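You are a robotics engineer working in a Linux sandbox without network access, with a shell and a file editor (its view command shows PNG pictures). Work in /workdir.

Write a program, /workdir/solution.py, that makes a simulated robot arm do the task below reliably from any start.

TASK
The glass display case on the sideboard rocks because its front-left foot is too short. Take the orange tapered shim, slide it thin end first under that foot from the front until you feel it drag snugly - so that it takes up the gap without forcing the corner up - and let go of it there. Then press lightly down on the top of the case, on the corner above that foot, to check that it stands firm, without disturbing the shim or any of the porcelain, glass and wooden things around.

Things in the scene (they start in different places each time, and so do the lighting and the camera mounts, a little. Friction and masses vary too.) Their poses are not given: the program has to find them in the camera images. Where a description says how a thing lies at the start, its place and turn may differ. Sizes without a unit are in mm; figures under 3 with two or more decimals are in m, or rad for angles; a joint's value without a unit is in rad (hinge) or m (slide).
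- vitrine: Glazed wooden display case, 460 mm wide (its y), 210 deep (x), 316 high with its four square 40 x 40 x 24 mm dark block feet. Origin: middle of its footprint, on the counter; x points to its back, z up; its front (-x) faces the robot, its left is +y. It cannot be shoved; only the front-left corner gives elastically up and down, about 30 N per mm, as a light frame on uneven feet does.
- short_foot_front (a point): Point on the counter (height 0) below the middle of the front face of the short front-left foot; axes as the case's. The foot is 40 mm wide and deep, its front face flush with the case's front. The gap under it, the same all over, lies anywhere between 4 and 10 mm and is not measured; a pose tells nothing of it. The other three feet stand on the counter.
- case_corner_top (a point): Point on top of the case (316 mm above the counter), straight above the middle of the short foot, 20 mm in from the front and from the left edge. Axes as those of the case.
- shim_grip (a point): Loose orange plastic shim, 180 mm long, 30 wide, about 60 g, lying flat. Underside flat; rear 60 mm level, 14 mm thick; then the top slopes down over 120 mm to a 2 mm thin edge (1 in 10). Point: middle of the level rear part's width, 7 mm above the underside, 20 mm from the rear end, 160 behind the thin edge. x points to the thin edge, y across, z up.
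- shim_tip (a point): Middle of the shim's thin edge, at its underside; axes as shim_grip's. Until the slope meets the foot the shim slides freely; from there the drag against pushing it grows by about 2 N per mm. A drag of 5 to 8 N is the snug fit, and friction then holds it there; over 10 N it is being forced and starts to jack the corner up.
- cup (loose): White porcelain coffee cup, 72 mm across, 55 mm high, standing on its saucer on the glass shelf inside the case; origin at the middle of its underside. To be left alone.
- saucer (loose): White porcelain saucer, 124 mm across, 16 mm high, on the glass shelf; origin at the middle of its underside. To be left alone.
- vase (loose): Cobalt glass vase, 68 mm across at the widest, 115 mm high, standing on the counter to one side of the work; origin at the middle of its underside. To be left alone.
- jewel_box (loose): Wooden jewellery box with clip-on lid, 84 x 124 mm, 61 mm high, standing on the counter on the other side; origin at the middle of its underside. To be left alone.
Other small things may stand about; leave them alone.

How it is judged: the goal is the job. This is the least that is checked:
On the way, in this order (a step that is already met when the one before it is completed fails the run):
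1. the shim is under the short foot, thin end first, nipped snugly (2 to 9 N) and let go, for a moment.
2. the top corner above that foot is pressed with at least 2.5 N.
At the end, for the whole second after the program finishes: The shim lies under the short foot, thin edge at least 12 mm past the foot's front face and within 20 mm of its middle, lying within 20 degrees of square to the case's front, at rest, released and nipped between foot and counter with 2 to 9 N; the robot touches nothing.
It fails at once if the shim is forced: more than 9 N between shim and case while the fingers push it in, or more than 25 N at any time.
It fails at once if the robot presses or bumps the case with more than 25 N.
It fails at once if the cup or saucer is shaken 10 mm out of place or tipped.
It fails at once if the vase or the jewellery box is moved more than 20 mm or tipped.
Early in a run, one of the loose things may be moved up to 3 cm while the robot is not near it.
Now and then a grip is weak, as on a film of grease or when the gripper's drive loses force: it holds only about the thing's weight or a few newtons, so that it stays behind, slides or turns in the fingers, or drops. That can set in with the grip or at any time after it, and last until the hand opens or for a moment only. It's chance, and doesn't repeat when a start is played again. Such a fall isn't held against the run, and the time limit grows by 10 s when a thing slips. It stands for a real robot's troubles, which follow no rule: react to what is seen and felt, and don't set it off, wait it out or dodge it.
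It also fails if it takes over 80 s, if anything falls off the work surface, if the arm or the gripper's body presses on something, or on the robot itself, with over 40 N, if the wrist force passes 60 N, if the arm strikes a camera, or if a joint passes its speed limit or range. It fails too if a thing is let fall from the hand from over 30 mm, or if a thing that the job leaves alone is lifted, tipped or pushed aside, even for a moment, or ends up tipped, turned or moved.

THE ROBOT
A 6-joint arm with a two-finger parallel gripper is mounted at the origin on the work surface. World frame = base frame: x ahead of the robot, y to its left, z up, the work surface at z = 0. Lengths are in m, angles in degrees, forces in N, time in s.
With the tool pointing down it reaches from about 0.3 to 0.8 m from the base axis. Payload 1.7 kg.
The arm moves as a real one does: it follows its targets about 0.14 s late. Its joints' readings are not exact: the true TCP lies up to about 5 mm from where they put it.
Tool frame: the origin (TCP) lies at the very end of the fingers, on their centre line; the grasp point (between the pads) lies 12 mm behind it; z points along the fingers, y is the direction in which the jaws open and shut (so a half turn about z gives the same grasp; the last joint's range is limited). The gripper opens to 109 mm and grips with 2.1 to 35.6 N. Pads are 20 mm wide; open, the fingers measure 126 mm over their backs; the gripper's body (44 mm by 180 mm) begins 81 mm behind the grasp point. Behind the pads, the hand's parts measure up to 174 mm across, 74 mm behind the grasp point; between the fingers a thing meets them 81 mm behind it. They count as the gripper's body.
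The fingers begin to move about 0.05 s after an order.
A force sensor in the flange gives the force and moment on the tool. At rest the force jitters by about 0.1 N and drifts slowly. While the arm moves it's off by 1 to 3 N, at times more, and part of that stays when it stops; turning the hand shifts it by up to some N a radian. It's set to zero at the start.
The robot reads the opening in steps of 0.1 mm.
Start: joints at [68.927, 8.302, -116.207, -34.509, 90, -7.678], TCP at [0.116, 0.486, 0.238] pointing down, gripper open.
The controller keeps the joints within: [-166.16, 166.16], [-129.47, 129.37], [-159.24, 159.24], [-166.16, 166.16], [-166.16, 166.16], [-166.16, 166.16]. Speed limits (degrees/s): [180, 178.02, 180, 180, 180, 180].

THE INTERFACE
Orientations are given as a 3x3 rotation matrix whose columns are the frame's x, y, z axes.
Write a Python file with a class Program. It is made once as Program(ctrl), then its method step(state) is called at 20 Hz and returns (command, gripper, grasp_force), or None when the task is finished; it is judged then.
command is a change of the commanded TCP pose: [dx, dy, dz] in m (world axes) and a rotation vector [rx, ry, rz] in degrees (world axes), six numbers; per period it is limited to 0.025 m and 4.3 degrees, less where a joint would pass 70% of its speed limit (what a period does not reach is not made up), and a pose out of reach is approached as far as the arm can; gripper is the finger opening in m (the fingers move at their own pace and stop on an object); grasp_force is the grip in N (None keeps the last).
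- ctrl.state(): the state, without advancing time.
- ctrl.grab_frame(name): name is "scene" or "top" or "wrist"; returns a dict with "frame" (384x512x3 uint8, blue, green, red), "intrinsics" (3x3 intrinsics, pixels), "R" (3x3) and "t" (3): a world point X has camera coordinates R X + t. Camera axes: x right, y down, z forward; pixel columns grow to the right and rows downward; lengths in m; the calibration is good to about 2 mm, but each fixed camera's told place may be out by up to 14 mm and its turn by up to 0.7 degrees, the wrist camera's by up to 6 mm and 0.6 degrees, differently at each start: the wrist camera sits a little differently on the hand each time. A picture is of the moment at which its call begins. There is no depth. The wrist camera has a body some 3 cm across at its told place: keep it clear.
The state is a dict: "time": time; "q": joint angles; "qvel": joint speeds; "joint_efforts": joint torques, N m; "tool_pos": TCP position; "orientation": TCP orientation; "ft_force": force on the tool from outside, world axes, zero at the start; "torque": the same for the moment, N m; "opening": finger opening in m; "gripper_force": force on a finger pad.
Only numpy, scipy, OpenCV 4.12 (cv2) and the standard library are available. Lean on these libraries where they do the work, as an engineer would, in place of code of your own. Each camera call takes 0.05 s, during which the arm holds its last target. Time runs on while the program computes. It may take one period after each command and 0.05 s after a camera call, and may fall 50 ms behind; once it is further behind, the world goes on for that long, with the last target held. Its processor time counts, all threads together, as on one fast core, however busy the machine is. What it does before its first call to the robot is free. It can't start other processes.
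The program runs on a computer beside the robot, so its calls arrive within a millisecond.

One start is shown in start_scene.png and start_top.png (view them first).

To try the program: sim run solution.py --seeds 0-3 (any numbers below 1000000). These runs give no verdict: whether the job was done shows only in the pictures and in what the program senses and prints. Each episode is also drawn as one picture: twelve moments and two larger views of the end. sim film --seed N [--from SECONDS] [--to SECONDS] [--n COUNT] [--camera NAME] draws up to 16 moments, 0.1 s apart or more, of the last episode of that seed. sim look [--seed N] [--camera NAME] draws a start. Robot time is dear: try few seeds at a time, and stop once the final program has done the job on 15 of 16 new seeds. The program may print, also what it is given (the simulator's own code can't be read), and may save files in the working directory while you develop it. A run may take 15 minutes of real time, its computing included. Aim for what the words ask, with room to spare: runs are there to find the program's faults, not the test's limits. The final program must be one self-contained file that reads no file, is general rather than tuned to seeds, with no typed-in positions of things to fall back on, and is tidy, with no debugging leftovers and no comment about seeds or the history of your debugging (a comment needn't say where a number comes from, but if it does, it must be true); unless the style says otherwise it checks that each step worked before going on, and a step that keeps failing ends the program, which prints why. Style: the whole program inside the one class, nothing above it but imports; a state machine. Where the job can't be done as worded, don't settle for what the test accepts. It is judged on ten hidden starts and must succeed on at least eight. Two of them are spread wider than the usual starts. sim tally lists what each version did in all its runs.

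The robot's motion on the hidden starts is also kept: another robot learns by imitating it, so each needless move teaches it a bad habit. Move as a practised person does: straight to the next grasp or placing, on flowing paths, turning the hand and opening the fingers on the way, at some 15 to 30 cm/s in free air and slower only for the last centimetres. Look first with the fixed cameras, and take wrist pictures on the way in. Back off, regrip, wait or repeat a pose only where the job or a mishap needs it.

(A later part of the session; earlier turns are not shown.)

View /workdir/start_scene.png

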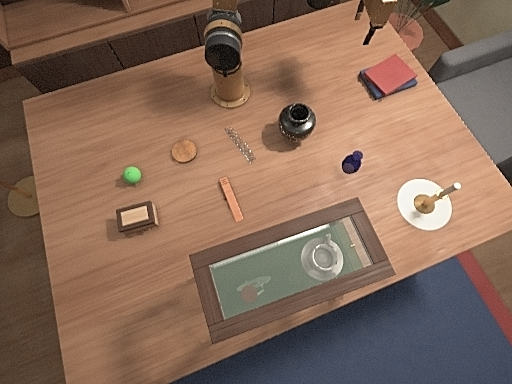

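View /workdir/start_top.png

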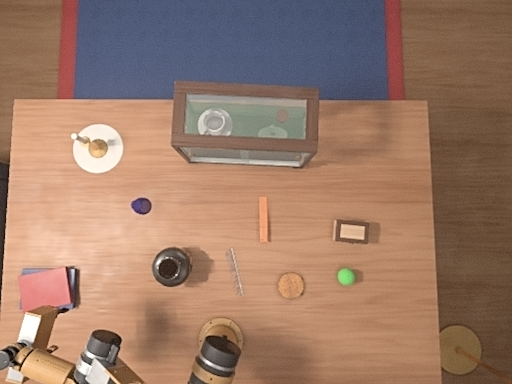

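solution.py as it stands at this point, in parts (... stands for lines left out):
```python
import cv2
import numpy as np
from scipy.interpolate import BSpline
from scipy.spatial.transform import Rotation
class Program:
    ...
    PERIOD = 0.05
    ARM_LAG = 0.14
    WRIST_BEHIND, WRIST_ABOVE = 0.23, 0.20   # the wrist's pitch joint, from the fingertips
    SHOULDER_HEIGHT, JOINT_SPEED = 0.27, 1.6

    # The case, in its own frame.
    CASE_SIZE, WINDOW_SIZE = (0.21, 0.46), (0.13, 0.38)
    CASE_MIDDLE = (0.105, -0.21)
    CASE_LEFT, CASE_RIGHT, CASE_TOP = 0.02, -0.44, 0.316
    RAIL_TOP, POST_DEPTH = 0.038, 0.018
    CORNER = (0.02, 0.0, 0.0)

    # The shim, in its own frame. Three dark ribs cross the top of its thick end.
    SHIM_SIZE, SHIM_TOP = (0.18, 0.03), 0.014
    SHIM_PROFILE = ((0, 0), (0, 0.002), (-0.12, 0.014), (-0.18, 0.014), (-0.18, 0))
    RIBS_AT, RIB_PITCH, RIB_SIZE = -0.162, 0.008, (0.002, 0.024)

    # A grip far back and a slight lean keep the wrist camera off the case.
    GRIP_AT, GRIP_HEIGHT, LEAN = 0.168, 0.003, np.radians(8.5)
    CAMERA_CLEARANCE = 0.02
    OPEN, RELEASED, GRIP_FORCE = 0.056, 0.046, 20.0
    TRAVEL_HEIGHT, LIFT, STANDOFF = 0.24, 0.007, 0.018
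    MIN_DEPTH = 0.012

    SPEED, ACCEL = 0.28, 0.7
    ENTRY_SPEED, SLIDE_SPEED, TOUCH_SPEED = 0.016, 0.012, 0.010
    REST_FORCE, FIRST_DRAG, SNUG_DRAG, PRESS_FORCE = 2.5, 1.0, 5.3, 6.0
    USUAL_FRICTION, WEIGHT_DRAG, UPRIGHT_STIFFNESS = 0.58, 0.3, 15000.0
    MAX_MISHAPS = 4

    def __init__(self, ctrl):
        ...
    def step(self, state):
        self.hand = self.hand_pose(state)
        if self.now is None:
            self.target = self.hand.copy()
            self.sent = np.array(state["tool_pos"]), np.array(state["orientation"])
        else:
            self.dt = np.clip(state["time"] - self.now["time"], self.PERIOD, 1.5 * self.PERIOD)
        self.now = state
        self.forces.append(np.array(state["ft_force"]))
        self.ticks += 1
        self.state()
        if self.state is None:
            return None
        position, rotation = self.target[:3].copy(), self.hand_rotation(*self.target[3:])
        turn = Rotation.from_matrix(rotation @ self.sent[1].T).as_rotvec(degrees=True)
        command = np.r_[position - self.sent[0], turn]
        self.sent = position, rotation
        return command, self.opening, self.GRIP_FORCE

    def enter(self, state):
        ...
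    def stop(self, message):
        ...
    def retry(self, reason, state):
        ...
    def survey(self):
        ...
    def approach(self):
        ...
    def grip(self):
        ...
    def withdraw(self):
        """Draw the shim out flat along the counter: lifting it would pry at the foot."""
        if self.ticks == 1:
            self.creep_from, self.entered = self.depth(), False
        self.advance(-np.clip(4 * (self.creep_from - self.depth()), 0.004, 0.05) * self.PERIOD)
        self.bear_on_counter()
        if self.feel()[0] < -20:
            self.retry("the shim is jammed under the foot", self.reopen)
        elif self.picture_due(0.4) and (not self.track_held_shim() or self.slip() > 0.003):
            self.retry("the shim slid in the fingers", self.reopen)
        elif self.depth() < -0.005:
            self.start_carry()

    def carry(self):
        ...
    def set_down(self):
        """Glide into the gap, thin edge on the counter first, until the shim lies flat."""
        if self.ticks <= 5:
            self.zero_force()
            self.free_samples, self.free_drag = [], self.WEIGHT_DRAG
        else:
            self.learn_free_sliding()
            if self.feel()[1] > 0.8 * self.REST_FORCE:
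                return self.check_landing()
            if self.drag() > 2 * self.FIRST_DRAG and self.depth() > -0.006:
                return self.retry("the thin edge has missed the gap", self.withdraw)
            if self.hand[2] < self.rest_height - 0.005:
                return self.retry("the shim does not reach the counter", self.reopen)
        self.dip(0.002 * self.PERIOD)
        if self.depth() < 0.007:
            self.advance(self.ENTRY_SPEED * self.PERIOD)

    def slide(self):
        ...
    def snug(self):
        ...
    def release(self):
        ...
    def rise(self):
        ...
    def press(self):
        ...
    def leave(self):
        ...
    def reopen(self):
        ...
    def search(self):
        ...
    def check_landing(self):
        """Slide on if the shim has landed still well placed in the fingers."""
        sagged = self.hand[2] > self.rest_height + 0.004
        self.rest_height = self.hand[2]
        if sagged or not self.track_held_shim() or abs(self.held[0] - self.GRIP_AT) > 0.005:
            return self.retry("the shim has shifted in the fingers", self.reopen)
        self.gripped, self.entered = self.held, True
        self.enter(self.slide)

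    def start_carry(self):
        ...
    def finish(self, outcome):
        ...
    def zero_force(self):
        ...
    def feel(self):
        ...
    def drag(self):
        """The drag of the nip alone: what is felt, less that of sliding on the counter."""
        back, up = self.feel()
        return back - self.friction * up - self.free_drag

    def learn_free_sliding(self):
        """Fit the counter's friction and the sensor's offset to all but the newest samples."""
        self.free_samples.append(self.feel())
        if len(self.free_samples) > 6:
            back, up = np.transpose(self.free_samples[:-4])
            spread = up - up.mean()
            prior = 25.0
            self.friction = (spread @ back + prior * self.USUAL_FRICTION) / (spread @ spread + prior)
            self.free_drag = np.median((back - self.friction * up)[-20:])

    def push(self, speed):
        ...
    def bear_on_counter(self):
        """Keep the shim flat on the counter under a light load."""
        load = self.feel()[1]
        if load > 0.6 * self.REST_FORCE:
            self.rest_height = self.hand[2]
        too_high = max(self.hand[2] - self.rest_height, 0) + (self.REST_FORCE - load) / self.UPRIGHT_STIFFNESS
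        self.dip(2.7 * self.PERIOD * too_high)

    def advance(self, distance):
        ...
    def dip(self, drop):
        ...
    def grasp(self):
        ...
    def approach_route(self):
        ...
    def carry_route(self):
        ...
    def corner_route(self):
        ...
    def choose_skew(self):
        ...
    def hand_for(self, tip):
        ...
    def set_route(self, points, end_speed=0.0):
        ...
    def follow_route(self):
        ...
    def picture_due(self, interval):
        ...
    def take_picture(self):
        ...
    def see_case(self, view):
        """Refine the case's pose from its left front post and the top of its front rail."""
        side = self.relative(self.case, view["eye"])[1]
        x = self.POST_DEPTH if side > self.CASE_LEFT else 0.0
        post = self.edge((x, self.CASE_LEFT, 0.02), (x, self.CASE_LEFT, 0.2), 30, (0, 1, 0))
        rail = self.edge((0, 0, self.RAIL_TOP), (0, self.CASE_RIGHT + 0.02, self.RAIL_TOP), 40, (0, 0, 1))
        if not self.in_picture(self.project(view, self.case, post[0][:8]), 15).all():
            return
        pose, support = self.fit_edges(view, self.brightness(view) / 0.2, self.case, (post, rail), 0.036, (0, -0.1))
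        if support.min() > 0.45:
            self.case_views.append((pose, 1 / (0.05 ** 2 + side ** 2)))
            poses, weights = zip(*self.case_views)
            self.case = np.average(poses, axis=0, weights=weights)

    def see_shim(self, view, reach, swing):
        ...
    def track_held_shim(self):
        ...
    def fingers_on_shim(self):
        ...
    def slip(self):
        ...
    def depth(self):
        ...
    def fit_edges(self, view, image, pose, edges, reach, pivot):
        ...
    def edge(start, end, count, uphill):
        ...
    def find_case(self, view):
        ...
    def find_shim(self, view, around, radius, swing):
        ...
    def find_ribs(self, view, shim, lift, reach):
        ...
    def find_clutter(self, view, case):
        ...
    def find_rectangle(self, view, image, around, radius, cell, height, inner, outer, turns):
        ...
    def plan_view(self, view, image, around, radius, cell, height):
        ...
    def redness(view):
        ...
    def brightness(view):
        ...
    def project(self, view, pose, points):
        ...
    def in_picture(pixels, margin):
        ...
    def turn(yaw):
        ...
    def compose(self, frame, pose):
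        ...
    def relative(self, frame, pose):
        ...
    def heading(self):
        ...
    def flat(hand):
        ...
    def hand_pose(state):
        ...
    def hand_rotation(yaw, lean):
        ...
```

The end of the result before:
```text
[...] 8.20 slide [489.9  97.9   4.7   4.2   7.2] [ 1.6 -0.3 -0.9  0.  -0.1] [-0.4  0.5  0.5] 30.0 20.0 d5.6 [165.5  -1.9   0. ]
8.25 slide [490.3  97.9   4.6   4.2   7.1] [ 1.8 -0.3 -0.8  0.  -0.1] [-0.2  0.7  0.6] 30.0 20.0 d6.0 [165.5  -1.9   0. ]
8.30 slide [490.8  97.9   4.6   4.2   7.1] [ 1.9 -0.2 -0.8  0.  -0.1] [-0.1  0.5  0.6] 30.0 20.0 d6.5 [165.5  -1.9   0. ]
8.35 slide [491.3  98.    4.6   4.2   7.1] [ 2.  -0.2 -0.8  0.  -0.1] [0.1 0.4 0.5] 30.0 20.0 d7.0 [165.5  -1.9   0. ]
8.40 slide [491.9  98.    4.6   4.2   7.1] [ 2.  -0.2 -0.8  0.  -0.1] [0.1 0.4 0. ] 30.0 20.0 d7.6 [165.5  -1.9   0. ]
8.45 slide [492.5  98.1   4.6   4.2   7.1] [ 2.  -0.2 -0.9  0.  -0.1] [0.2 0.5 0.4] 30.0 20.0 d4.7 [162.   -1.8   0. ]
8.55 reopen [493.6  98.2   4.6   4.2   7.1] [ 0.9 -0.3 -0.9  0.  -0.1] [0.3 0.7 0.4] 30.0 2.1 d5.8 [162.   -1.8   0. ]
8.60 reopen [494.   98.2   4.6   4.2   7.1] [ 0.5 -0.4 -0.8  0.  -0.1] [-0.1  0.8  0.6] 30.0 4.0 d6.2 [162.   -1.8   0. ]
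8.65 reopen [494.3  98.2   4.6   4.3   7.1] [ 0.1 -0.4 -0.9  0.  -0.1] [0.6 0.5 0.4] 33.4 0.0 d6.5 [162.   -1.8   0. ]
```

```bash
cd /workdir; python3 - <<'E'
s=open('solution.py').read()
def rep(a,b):
    global s
    assert s.count(a)==1,a
    s=s.replace(a,b)
rep("""        self.hand = self.hand_pose(state)
        if self.now is None:
            self.target = self.hand.copy()
""","""        if self.now is None:
            self.hand, self.target = self.hand_pose(state), self.hand_pose(state)
""")
rep("        self.now = state\n","        self.now, self.last_hand, self.hand = state, self.hand, self.hand_pose(state)\n")
rep("""        self.free_samples.append(self.feel())
        if len(self.free_samples) > 6:
""","""        if (self.hand - self.last_hand)[:2] @ self.heading() > 0.003 * self.PERIOD:
            self.free_samples.append(self.feel())
        if len(self.free_samples) > 6:
""")
rep("""            if self.feel()[1] > 0.8 * self.REST_FORCE:
""","""            if self.feel()[1] > 0.8 * self.REST_FORCE or self.depth() > self.MIN_DEPTH:
""")
rep("""            if self.hand[2] < self.rest_height - 0.005:
                return self.retry("the shim does not reach the counter", self.reopen)
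        self.dip(0.002 * self.PERIOD)
        if self.depth() < 0.007:
            self.advance(self.ENTRY_SPEED * self.PERIOD)
""","""        self.dip(0.0023 * self.PERIOD)
        self.advance(self.ENTRY_SPEED * self.PERIOD)
""")
rep("""        self.rest_height = self.hand[2]
        if sagged or""","""        self.rest_height = self.hand[2] if self.feel()[1] > 0.6 * self.REST_FORCE else self.hand[2] - 0.0005
        if sagged or""")
rep("""        self.advance(-np.clip(4 * (self.creep_from - self.depth()), 0.004, 0.05) * self.PERIOD)
        self.bear_on_counter()
        if self.feel()[0] < -20:
""","""        back, up = self.feel()
        if up < -0.5:
            self.dip(0.002 * self.PERIOD)
        else:
            self.advance(-np.clip(4 * (self.creep_from - self.depth()), 0.004, 0.05) * self.PERIOD)
            self.bear_on_counter()
        if back < -25:
""")
open('solution.py','w').write(s)
E
cat solution.py devtail.py > dev.py; sim run dev.py --seeds 19; sim run dev.py --seeds 100-106; python3 plot.py 8
```

View /workdir/pics/p.png

```text
seed 19: ran (25.55 s)
  peaks (forces smoothed over 0.04 s; joint_speed as a share of its limit): {'wrist_N': 18.05, 'joint_speed': 0.44}
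  printed:
    Trying again: the shim slid in the fingers.
    Done: shim snug at a drag of 5.6 N, corner firm under 5.6 N.
    /workdir/data/run_27_114288.pkl
    survey@0.0 approach@0.1 grip@4.1 withdraw@4.6 reopen@5.8 approach@6.2 grip@6.5 withdraw@7.0 carry@13.8 set_down@14.7 slide@16.9 snug@18.4 release@19.5 rise@19.9 press@22.4 leave@23.6
    depth 27.1 travel since free 1.67 slope 4.02 maxdrag 5.6 mu 0.66 c -0.16 skew 0 held [169.4   2.6   0. ] rel [27.3  0.3 -0. ] views 4 foot [ 0.593 -0.054  0.093]
    withdraw 17.8; set_down 4.0; slide 9.2; snug 13.8; press 7.2; 
seed 19 drawn, picture: /workdir/pics/film_28_19.png
1 run
seed 100: ran (17.8 s)
  peaks (forces smoothed over 0.04 s; joint_speed as a share of its limit): {'wrist_N': 14.48, 'joint_speed': 0.5}
  printed:
    Done: shim snug at a drag of 5.3 N, corner firm under 6.2 N.
    /workdir/data/run_31_132832.pkl
    survey@0.0 approach@0.1 grip@4.2 carry@4.8 set_down@5.8 slide@7.5 snug@11.0 release@11.8 rise@12.2 press@14.6 leave@15.9
    depth 39.9 travel since free 1.65 slope 3.95 maxdrag 5.3 mu 0.72 c 0.67 skew 0 held [1.678e+02 1.000e-01 0.000e+00] rel [40.   0.3  0. ] views 1 foot [0.613 0.05  0.079]
    set_down 6.2; slide 12.6; snug 15.9; press 8.1; 
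seed 101: ran (21.25 s)
  peaks (forces smoothed over 0.04 s; joint_speed as a share of its limit): {'wrist_N': 13.58, 'joint_speed': 0.35}
  printed:
    Done: shim snug at a drag of 5.5 N, corner firm under 5.8 N.
    /workdir/data/run_30_101968.pkl
    survey@0.0 approach@0.1 grip@5.0 carry@5.5 set_down@7.8 slide@9.1 snug@13.8 release@15.2 rise@15.6 press@18.1 leave@19.4
    depth 47.5 travel since free 1.33 slope 3.41 maxdrag 5.5 mu 0.48 c 0.43 skew 0 held [168.4  -0.8   0. ] rel [47.6  0.5  0. ] views 4 foot [0.628 0.139 0.034]
    set_down 4.0; slide 9.3; snug 14.5; press 6.9; 
seed 102: ran (22.25 s)
  peaks (forces smoothed over 0.04 s; joint_speed as a share of its limit): {'wrist_N': 13.69, 'joint_speed': 0.39}
  printed:
    Trying again: the grip gave way.
    Done: shim snug at a drag of 5.5 N, corner firm under 5.0 N.
    /workdir/data/run_29_105022.pkl
    survey@0.0 approach@0.1 grip@4.7 carry@5.2 reopen@5.4 approach@5.8 grip@6.0 carry@6.6 set_down@8.5 slide@10.3 snug@15.1 release@16.2 rise@16.6 press@19.1 leave@20.4
    depth 56.4 travel since free 2.56 slope 3.37 maxdrag 5.5 mu 0.47 c 0.11 skew 0 held [167.9   0.8   0. ] rel [56.2  0.8  0. ] views 2 foot [ 0.645  0.106 -0.052]
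    set_down 4.6; slide 10.7; snug 14.0; press 6.4; 
seed 103: ran (18.95 s)
  peaks (forces smoothed over 0.04 s; joint_speed as a share of its limit): {'wrist_N': 12.3, 'joint_speed': 0.37}
  printed:
    Done: shim snug at a drag of 5.4 N, corner firm under 4.8 N.
    /workdir/data/run_28_90672.pkl
    survey@0.0 approach@0.1 grip@4.2 carry@4.8 set_down@6.0 slide@7.5 snug@12.0 release@12.9 rise@13.2 press@15.7 leave@17.1
    depth 49.7 travel since free 2.47 slope 3.35 maxdrag 5.4 mu 0.45 c 0.56 skew 0 held [168.4  -2.9   0. ] rel [49.5  0.4 -0. ] views 4 foot [ 0.653 -0.003 -0.048]
    set_down 3.5; slide 7.6; snug 12.8; press 6.4; 
seed 104: ran (20.2 s)
  peaks (forces smoothed over 0.04 s; joint_speed as a share of its limit): {'wrist_N': 14.86, 'joint_speed': 0.44}
  printed:
    Done: shim snug at a drag of 5.7 N, corner firm under 6.0 N.
    /workdir/data/run_33_121467.pkl
    survey@0.0 approach@0.1 grip@4.3 carry@4.8 set_down@6.2 slide@7.7 snug@13.2 release@14.2 rise@14.6 press@17.0 leave@18.3
    depth 58.6 travel since free 1.52 slope 3.50 maxdrag 5.7 mu 0.69 c 0.72 skew 0 held [167.6   1.1   0. ] rel [58.4  0.6  0. ] views 3 foot [0.611 0.063 0.065]
    set_down 5.3; slide 14.2; snug 16.7; press 8.4; 
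seed 105: ran (22.55 s)
  peaks (forces smoothed over 0.04 s; joint_speed as a share of its limit): {'wrist_N': 12.12, 'joint_speed': 0.34}
  printed:
    Done: shim snug at a drag of 5.4 N, corner firm under 5.0 N.
    /workdir/data/run_34_81453.pkl
    survey@0.0 approach@0.1 grip@4.7 carry@5.2 set_down@7.0 slide@8.4 snug@15.3 release@16.5 rise@16.9 press@19.3 leave@20.6
    depth 72.6 travel since free 2.49 slope 3.67 maxdrag 5.4 mu 0.49 c 0.24 skew 0 held [168.4  -5.3   0. ] rel [72.4  0.6  0. ] views 2 foot [0.679 0.093 0.039]
    set_down 4.0; slide 8.4; snug 11.6; press 6.6; 
seed 106: ran (16.7 s)
  peaks (forces smoothed over 0.04 s; joint_speed as a share of its limit): {'wrist_N': 10.44, 'joint_speed': 0.37}
  printed:
    Done: shim snug at a drag of 5.4 N, corner firm under 5.0 N.
    /workdir/data/run_32_90061.pkl
    survey@0.0 approach@0.1 grip@4.5 carry@5.0 set_down@6.5 slide@8.1 snug@9.3 release@10.7 rise@11.0 press@13.5 leave@14.8
    depth 15.5 travel since free 1.91 slope 5.23 maxdrag 5.4 mu 0.62 c -0.18 skew 0 held [167.8  -1.1   0. ] rel [15.7  0.5 -0. ] views 3 foot [ 0.665  0.058 -0.007]
    set_down 3.3; slide 9.1; snug 11.6; press 6.4; 
seed 100 drawn, picture: /workdir/pics/film_35_100.png
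seed 101 drawn, picture: /workdir/pics/film_35_101.png
seed 102 drawn, picture: /workdir/pics/film_35_102.png
seed 103 drawn, picture: /workdir/pics/film_35_103.png
seed 104 drawn, picture: /workdir/pics/film_35_104.png
seed 105 drawn, picture: /workdir/pics/film_35_105.png
seed 106 drawn, picture: /workdir/pics/film_35_106.png
7 run
```

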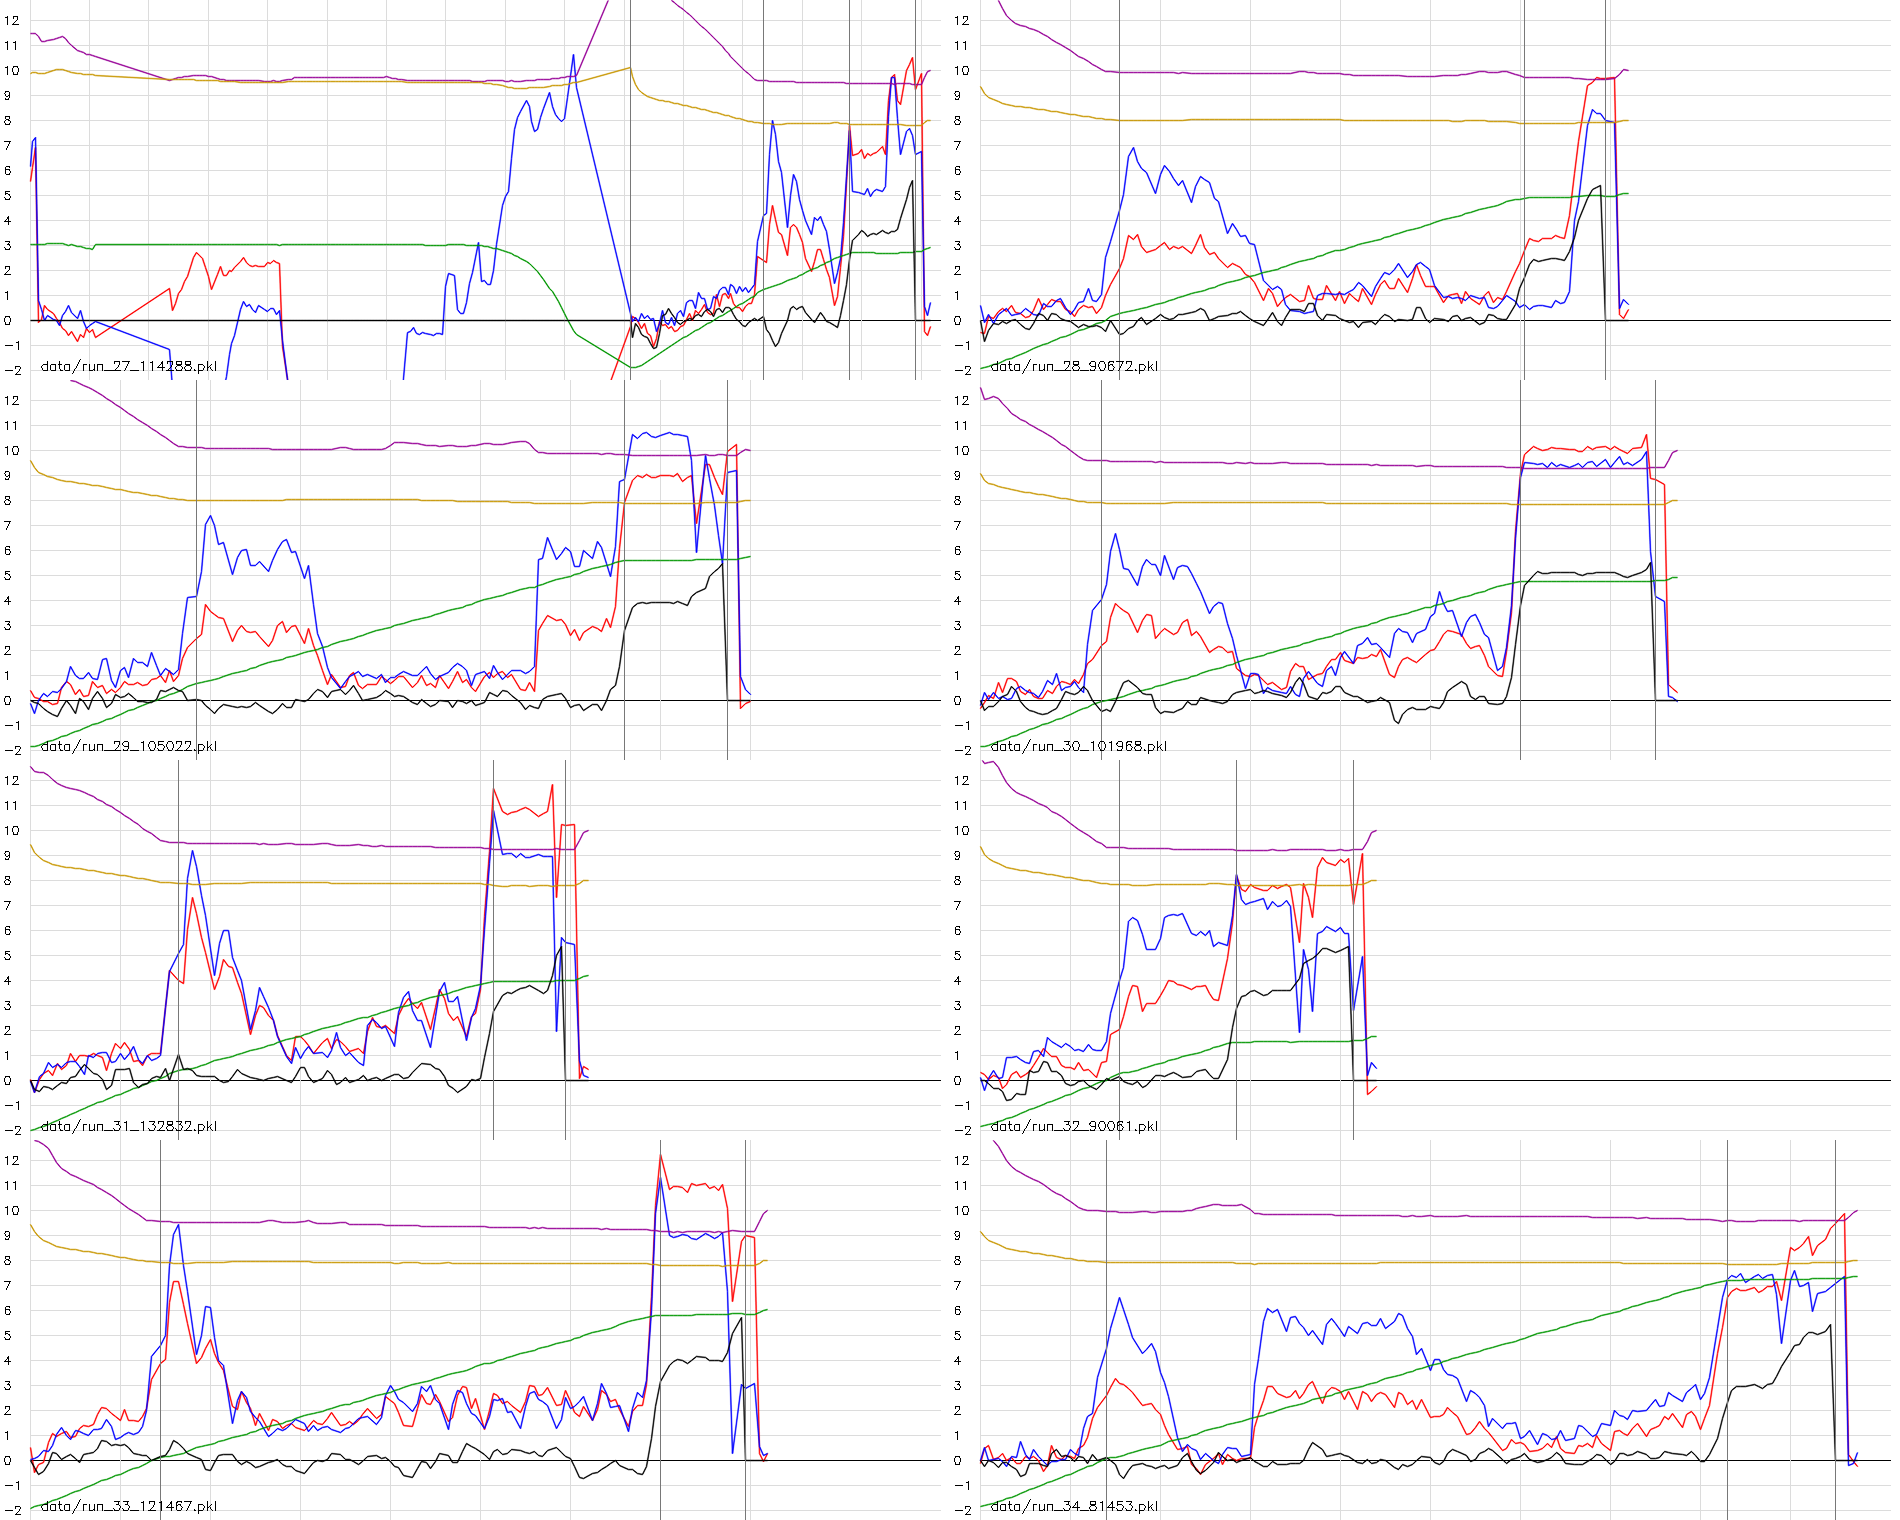

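```bash
cd /workdir; cat > bias.py <<'E'
import pickle,glob,os,numpy as np,cv2
from solution import Program
P=Program(None);ims=[];cs=[]
for fn in sorted(glob.glob('data/run_*'),key=os.path.getmtime)[-19:]:
    log,fr=pickle.load(open(fn,'rb'));f=[f for f in fr if f['state']=='release'][-1];e=log[-1]['extra']
    d=P.relative(e['case'],e['shim'])[0]
    x=np.arange(-0.11,0,0.0003);pts=np.c_[x,0*x,0.002-0.1*x];u=P.project(f,e['shim'],pts);ok=u[:,1]>1
    r=cv2.remap(f['frame'][...,2].astype(np.float32),np.float32(u[ok,0])[None],np.float32(u[ok,1])[None],1)[0]
    g=np.diff(np.log(r+10));i=g.argmin()
    if g[i]<-0.06: print('depth %.1f  seen at the foot %.1f  diff %.1f'%(d*1e3,-x[i]*1e3,(-x[i]-d)*1e3))
    c=[(f,t) for f in fr for t in f['fits'] if len(t['sup'])==2 and len(t['pts'])==70]
    if len(ims)<12:
        f,t=c[min(1,len(c)-1)];u=P.project(f,t['pose'],t['pts']);o=np.clip(u[0]-[25,45],0,400).astype(int)
        im=cv2.resize(f['frame'][o[1]:o[1]+70,o[0]:o[0]+100],None,fx=5,fy=5,interpolation=cv2.INTER_CUBIC)
        for p in u: cv2.circle(im,tuple(((p-o+.5)*5).astype(int)),2,(0,255,0),-1)
        ims.append(im)
cv2.imwrite('pics/z.png',np.vstack([np.hstack(ims[i:i+4]) for i in(0,4,8)]))
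E
python3 bias.py
```

View /workdir/pics/z.png

```text
depth 69.2  seen at the foot 73.7  diff 4.5
depth 75.3  seen at the foot 64.4  diff -10.9
depth 29.7  seen at the foot 31.7  diff 2.0
depth 47.4  seen at the foot 51.8  diff 4.4
depth 49.7  seen at the foot 32.0  diff -17.7
depth 60.5  seen at the foot 65.6  diff 5.1
depth 46.3  seen at the foot 50.9  diff 4.6
depth 49.5  seen at the foot 50.3  diff 0.8
depth 56.2  seen at the foot 38.6  diff -17.6
depth 47.6  seen at the foot 48.2  diff 0.6
depth 40.0  seen at the foot 44.0  diff 4.0
depth 58.4  seen at the foot 40.7  diff -17.7
depth 72.4  seen at the foot 76.7  diff 4.3
```

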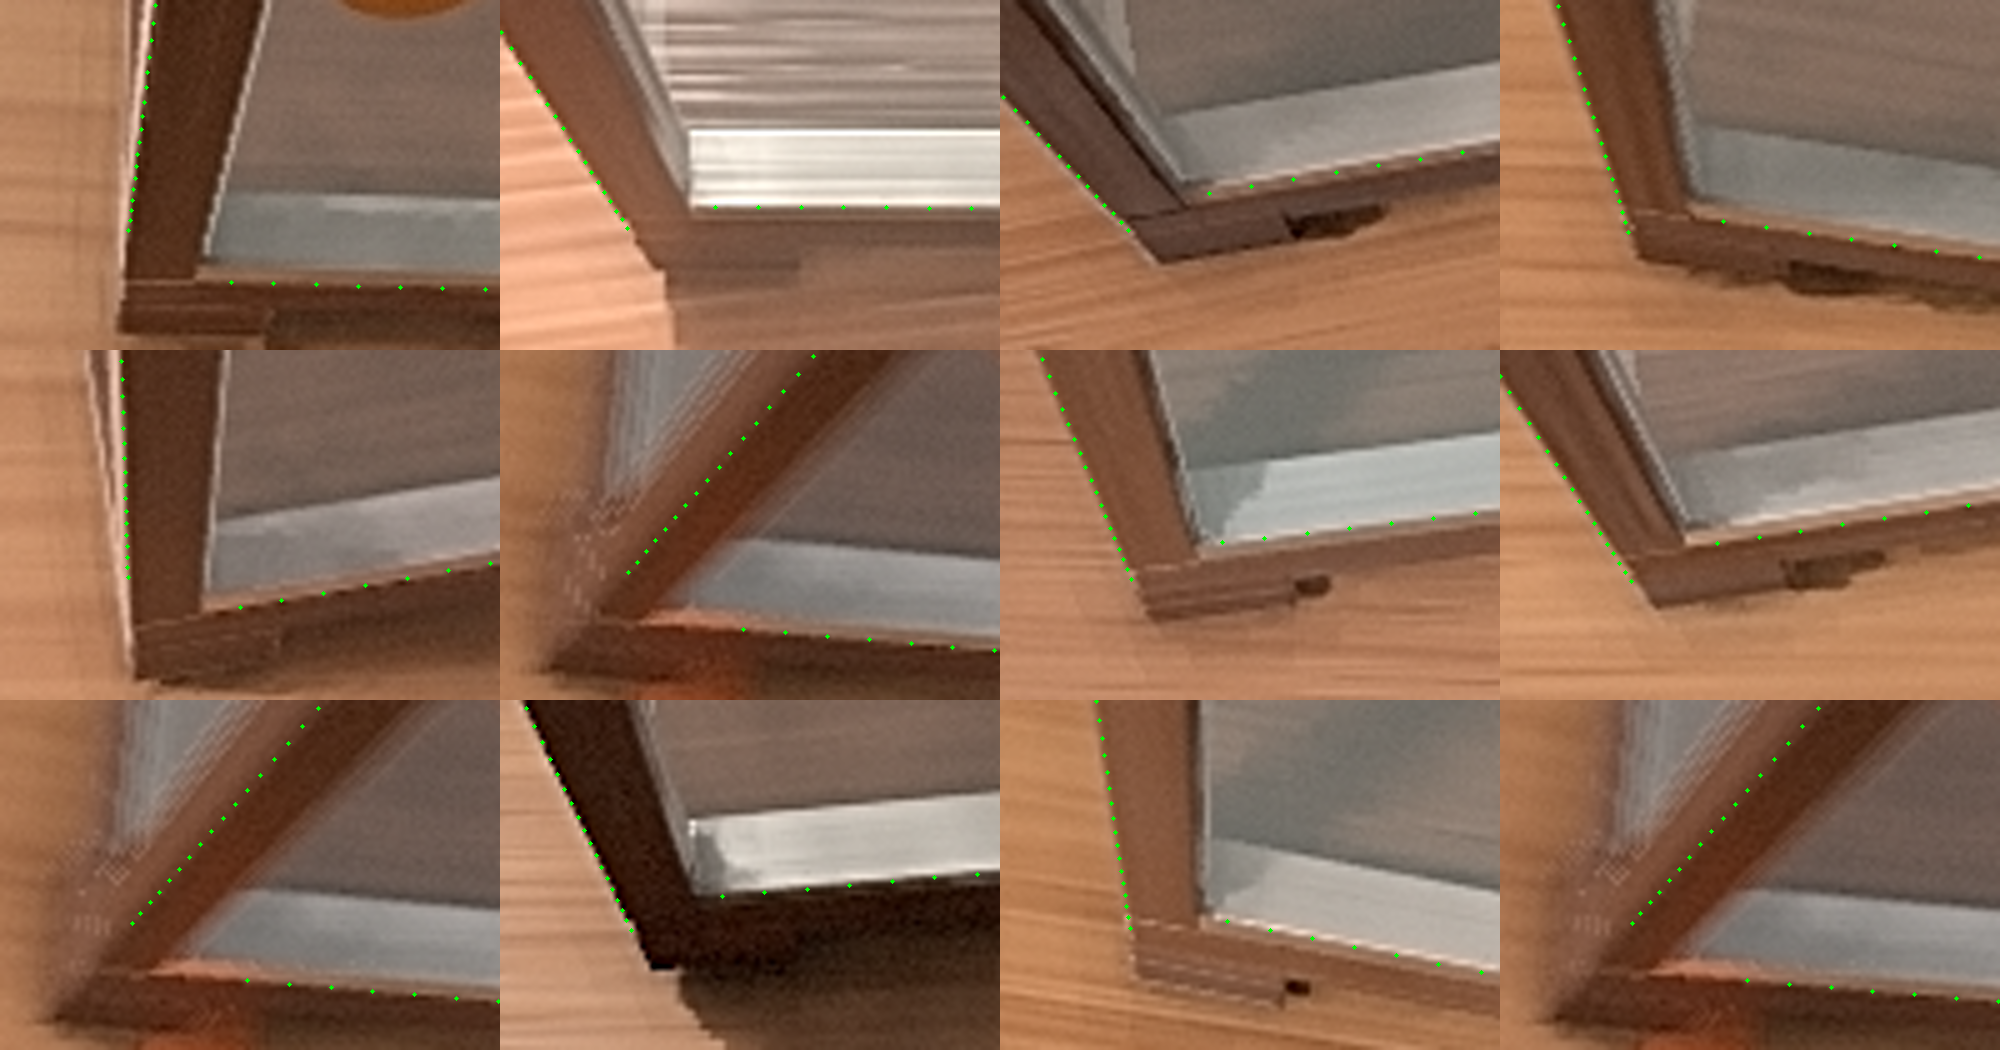

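```bash
cd /workdir; python3 - <<'E'
s=open('solution.py').read()
def rep(a,b):
    global s
    assert s.count(a)==1,a
    s=s.replace(a,b)
rep("RAIL_TOP, POST_DEPTH = 0.038, 0.018","RAIL_EDGE, POST_DEPTH = (0.003, 0.038), 0.018   # x and z of the line where rail and glass meet")
rep("""        x = self.POST_DEPTH if side > self.CASE_LEFT else 0.0
""","""        # From the left, the post's front and back edges both show; either may be the stronger.
        x = self.POST_DEPTH / 2 if side > self.CASE_LEFT else 0.0
""")
rep("""        rail = self.edge((0, 0, self.RAIL_TOP), (0, self.CASE_RIGHT + 0.02, self.RAIL_TOP), 40, (0, 0, 1))
""","""        x, z = self.RAIL_EDGE
        rail = self.edge((x, 0, z), (x, self.CASE_RIGHT + 0.02, z), 40, (0, 0, 1))
""")
rep("1 / (0.05 ** 2 + side ** 2)","1 / (0.04 ** 2 + (side + 0.04) ** 2)")
rep("    MIN_DEPTH = 0.012\n","    MIN_DEPTH = 0.010\n")
open('solution.py','w').write(s)
E
cat > off2.py <<'E'
import pickle,glob,os,cv2,numpy as np
from solution import Program
np.set_printoptions(precision=1,suppress=True,linewidth=200)
seen=set();ims=[]
for fn in sorted(glob.glob('data/run_*'),key=os.path.getmtime)[::-1]:
    tag=fn.split('_')[-1]
    if tag in seen: continue
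    seen.add(tag)
    log,fr=pickle.load(open(fn,'rb'));P=Program(None)
    sc=[];o=P.find_rectangle
    def fr_(*a):
        r=o(*a);sc.append(round(r[1],2));return r
    P.find_rectangle=fr_
    c0=P.case=np.mean([P.find_case(f) for f in fr[:2]],0);P.find_shim(fr[0],P.compose(P.case,(-.15,-.21,0)),0.42,np.radians(88))
    out=[];o2=P.fit_edges
    def fe(view,*a):
        r=o2(view,*a);out.append((P.relative(c0,view['eye'])[1],r[0],r[1]));return r
    P.fit_edges=fe
    for f in fr[2:]:
        if f['state']!='approach':break
        f['eye']=-np.transpose(f['R'])@f['t'];P.see_case(f)
    print(fn,sc,'coarse err',P.relative(P.case,c0)*[1e3,1e3,57.3])
    print('    ',' | '.join('%d %s %.2f %.2f'%(s*1e3,P.relative(P.case,p)*[1e3,1e3,57.3],*u) for s,p,u in out))
    f=[f for f in fr if f['state']=='release'][-1];ims.append(f['frame'][:160,180:380])
while len(ims)%6: ims.append(ims[0]*0)
cv2.imwrite('pics/z.png',cv2.resize(np.vstack([np.hstack(ims[i:i+6]) for i in range(0,len(ims),6)]),None,fx=1.5,fy=1.5))
E
python3 off2.py
```

View /workdir/pics/z.png

```text
data/run_34_81453.pkl [0.84, 0.64, 23.99] coarse err [ 1.   7.8 -1.2]
     -6 [ 0.2 -0.2 -0. ] 0.71 0.64 | -67 [-0.2  0.2 -0. ] 0.73 0.65
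data/run_33_121467.pkl [0.91, 0.86, 21.11] coarse err [-2.5  5.3  0.3]
     148 [ 1.2 -5.9  0.3] 0.56 0.65 | 91 [ 0.9 -3.5  0. ] 0.68 0.66 | 31 [ 0.4 -0.4 -0. ] 0.80 0.63 | -30 [-0.2  0.5  0. ] 0.75 0.63 | -90 [-0.1  0.3 -0.1] 0.83 0.62
data/run_32_90061.pkl [0.87, 0.89, 23.03] coarse err [ -6.4 -10.    0.5]
     9 [-0.8 -1.6  0.2] 0.97 0.80 | -54 [ 0.1  0.  -0.1] 0.98 0.85 | -118 [ 0.8  1.9 -0.1] 0.98 0.83 | -173 [ 1.7  3.8 -0.1] 0.97 0.84
data/run_31_132832.pkl [0.85, 0.78, 17.85] coarse err [  3.7 -10.4  -0.6]
     151 [  2.8 -15.6  -0.6] 0.16 0.57 | 94 [  2.  -12.4  -0.6] 0.23 0.62 | 34 [ 1.4 -9.2 -0.4] 0.32 0.66 | -24 [ 1.2 -6.8 -0.3] 0.24 0.67 | -78 [ 0.4 -3.2 -0.3] 0.40 0.61 | -103 [0. 0. 0.] 0.66 0.49
data/run_30_101968.pkl [0.9, 0.85, 24.96] coarse err [ 2.8 -0.4  0.2]
     -10 [ 0.3 -0.   0. ] 0.81 0.68 | -73 [-0.1 -0.   0. ] 0.88 0.68 | -138 [-0.5 -0.  -0.1] 0.90 0.70 | -202 [-0.3  0.8 -0.3] 0.86 0.68
data/run_29_105022.pkl [0.91, 0.82, 19.86] coarse err [0.8 2.4 0. ]
     62 [ 0.9 -0.4  0. ] 0.82 0.57 | 4 [0.1 0.8 0. ] 0.78 0.62 | -55 [-0.2 -0.3  0. ] 0.78 0.63
data/run_28_90672.pkl [0.89, 0.92, 23.76] coarse err [0.6 7.2 0.8]
     83 [ 0.6 -3.2 -0. ] 0.87 0.77 | 30 [-0.1 -0.4  0.1] 0.91 0.74 | -22 [-0.3  0.3  0.1] 0.80 0.72 | -75 [ 0.1  0.2 -0.1] 0.84 0.71 | -103 [0.3 0.  0. ] 0.86 0.73
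data/run_27_114288.pkl [0.92, 0.9, 23.21] coarse err [ 3.3 11.2  0.7]
     174 [-1.  -8.9 -0.1] 0.26 0.74 | 118 [-0.2 -7.7  0.3] 0.38 0.76 | 68 [ 0.9 -4.9 -0.1] 0.62 0.79 | 27 [ 0.7 -2.9  0.1] 0.75 0.84 | -3 [-0.   0.8  0. ] 0.77 0.80 | -12 [-0.5  1.6  0. ] 0.81 0.75
data/run_26_134338.pkl [0.86, 0.85, 18.87] coarse err [-0.7 -1.6  0.4]
     77 [-1.7 -3.2  0.5] 0.49 0.55 | 21 [ 0.6 -0.4 -0.2] 0.46 0.56 | -29 [-0.   0.5  0. ] 0.48 0.55
data/run_25_106859.pkl [0.81, 0.88, 28.51] coarse err [-5.7 -0.4 -0.1]
     23 [-0.3 -0.4  0. ] 0.99 0.91 | -36 [-0.3 -0.4  0. ] 0.99 0.90 | -95 [0.5 0.8 0. ] 0.99 0.87 | -132 [ 1.7  1.8 -0.1] 1.00 0.93
data/run_23_92577.pkl [0.88, 0.79, 22.48] coarse err [-6.  14.6 -0.2]
     2 [-0.1  0.5  0.1] 0.67 0.74 | -63 [ 0.2  0.1 -0. ] 0.75 0.73 | -131 [-0.3 -0.9 -0. ] 0.83 0.74 | -188 [-0.4 -2.3  0. ] 0.84 0.75
data/run_22_91399.pkl [0.92, 0.71, 19.66] coarse err [-4.7  3.1 -0.7]
     163 [ 3.6 -9.   0.6] 0.19 0.45 | 102 [-1.2 -2.7  0.6] 0.42 0.53 | 38 [-1.1 -0.2  0.4] 0.71 0.57 | -25 [ 0.7  1.4 -0.2] 0.57 0.60 | -91 [-0.7  1.1  0.1] 0.63 0.61 | -154 [ -0.1 -13.3   0.3] 0.63 0.59
data/run_20_98752.pkl [0.92, 0.89, 27.24] coarse err [-6.9  5.6 -1.2]
     166 [-0.2 -0.3  0.8] 0.66 0.71 | 104 [ 1.  -0.3 -0.6] 0.77 0.71 | 34 [0.7 2.1 0.1] 0.92 0.72 | -29 [0.2 1.3 0. ] 0.90 0.77 | -85 [-0.5 -1.1  0.3] 0.91 0.76 | -123 [-0.3 -1.9 -0.6] 0.90 0.75 | -132 [-0.2 -2.6 -0.5] 0.88 0.77
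data/run_19_128524.pkl [0.9, 0.92, 20.49] coarse err [11.3 12.7 -0.2]
     0 [0.4 0.8 0.1] 0.66 0.67 | -58 [-0.2 -0.  -0. ] 0.72 0.66 | -119 [ 0.  -1.4  0. ] 0.76 0.64
data/run_18_112148.pkl [0.91, 0.87, 20.49] coarse err [ 4.  -4.2 -0.1]
     -9 [ 0.4 -0.6 -0.1] 0.72 0.71 | -72 [-0.3  0.2  0.1] 0.82 0.75 | -135 [-0.3  1.3  0. ] 0.87 0.75 | -197 [-0.5  2.3 -0.1] 0.83 0.71
data/run_17_82864.pkl [0.67, 0.84, 18.54] coarse err [-3.3 -1.7  0.3]
     61 [ 1.9 -3.7 -0.1] 0.78 0.69 | 1 [ 0.7 -0.1 -0.1] 0.84 0.76 | -61 [-0.5  0.3  0.1] 0.82 0.78 | -124 [-0.7  1.   0. ] 0.86 0.79 | -176 [-0.8  1.9  0. ] 0.85 0.78
data/run_16_111736.pkl [0.92, 0.92, 25.55] coarse err [ 6.1 -4.8 -0.4]
     152 [ 0.7 -5.1 -0.3] 0.86 0.78 | 96 [ 0.8 -2.8 -0.5] 0.88 0.74 | 38 [-0.1  0.4 -0.2] 0.93 0.72 | -19 [-0.1  0.6  0.1] 0.87 0.75 | -72 [-0.   0.1  0. ] 0.91 0.72 | -98 [-0.4 -1.1  0. ] 0.91 0.68 | -103 [ 0.8  0.4 -0.2] 0.92 0.66
```

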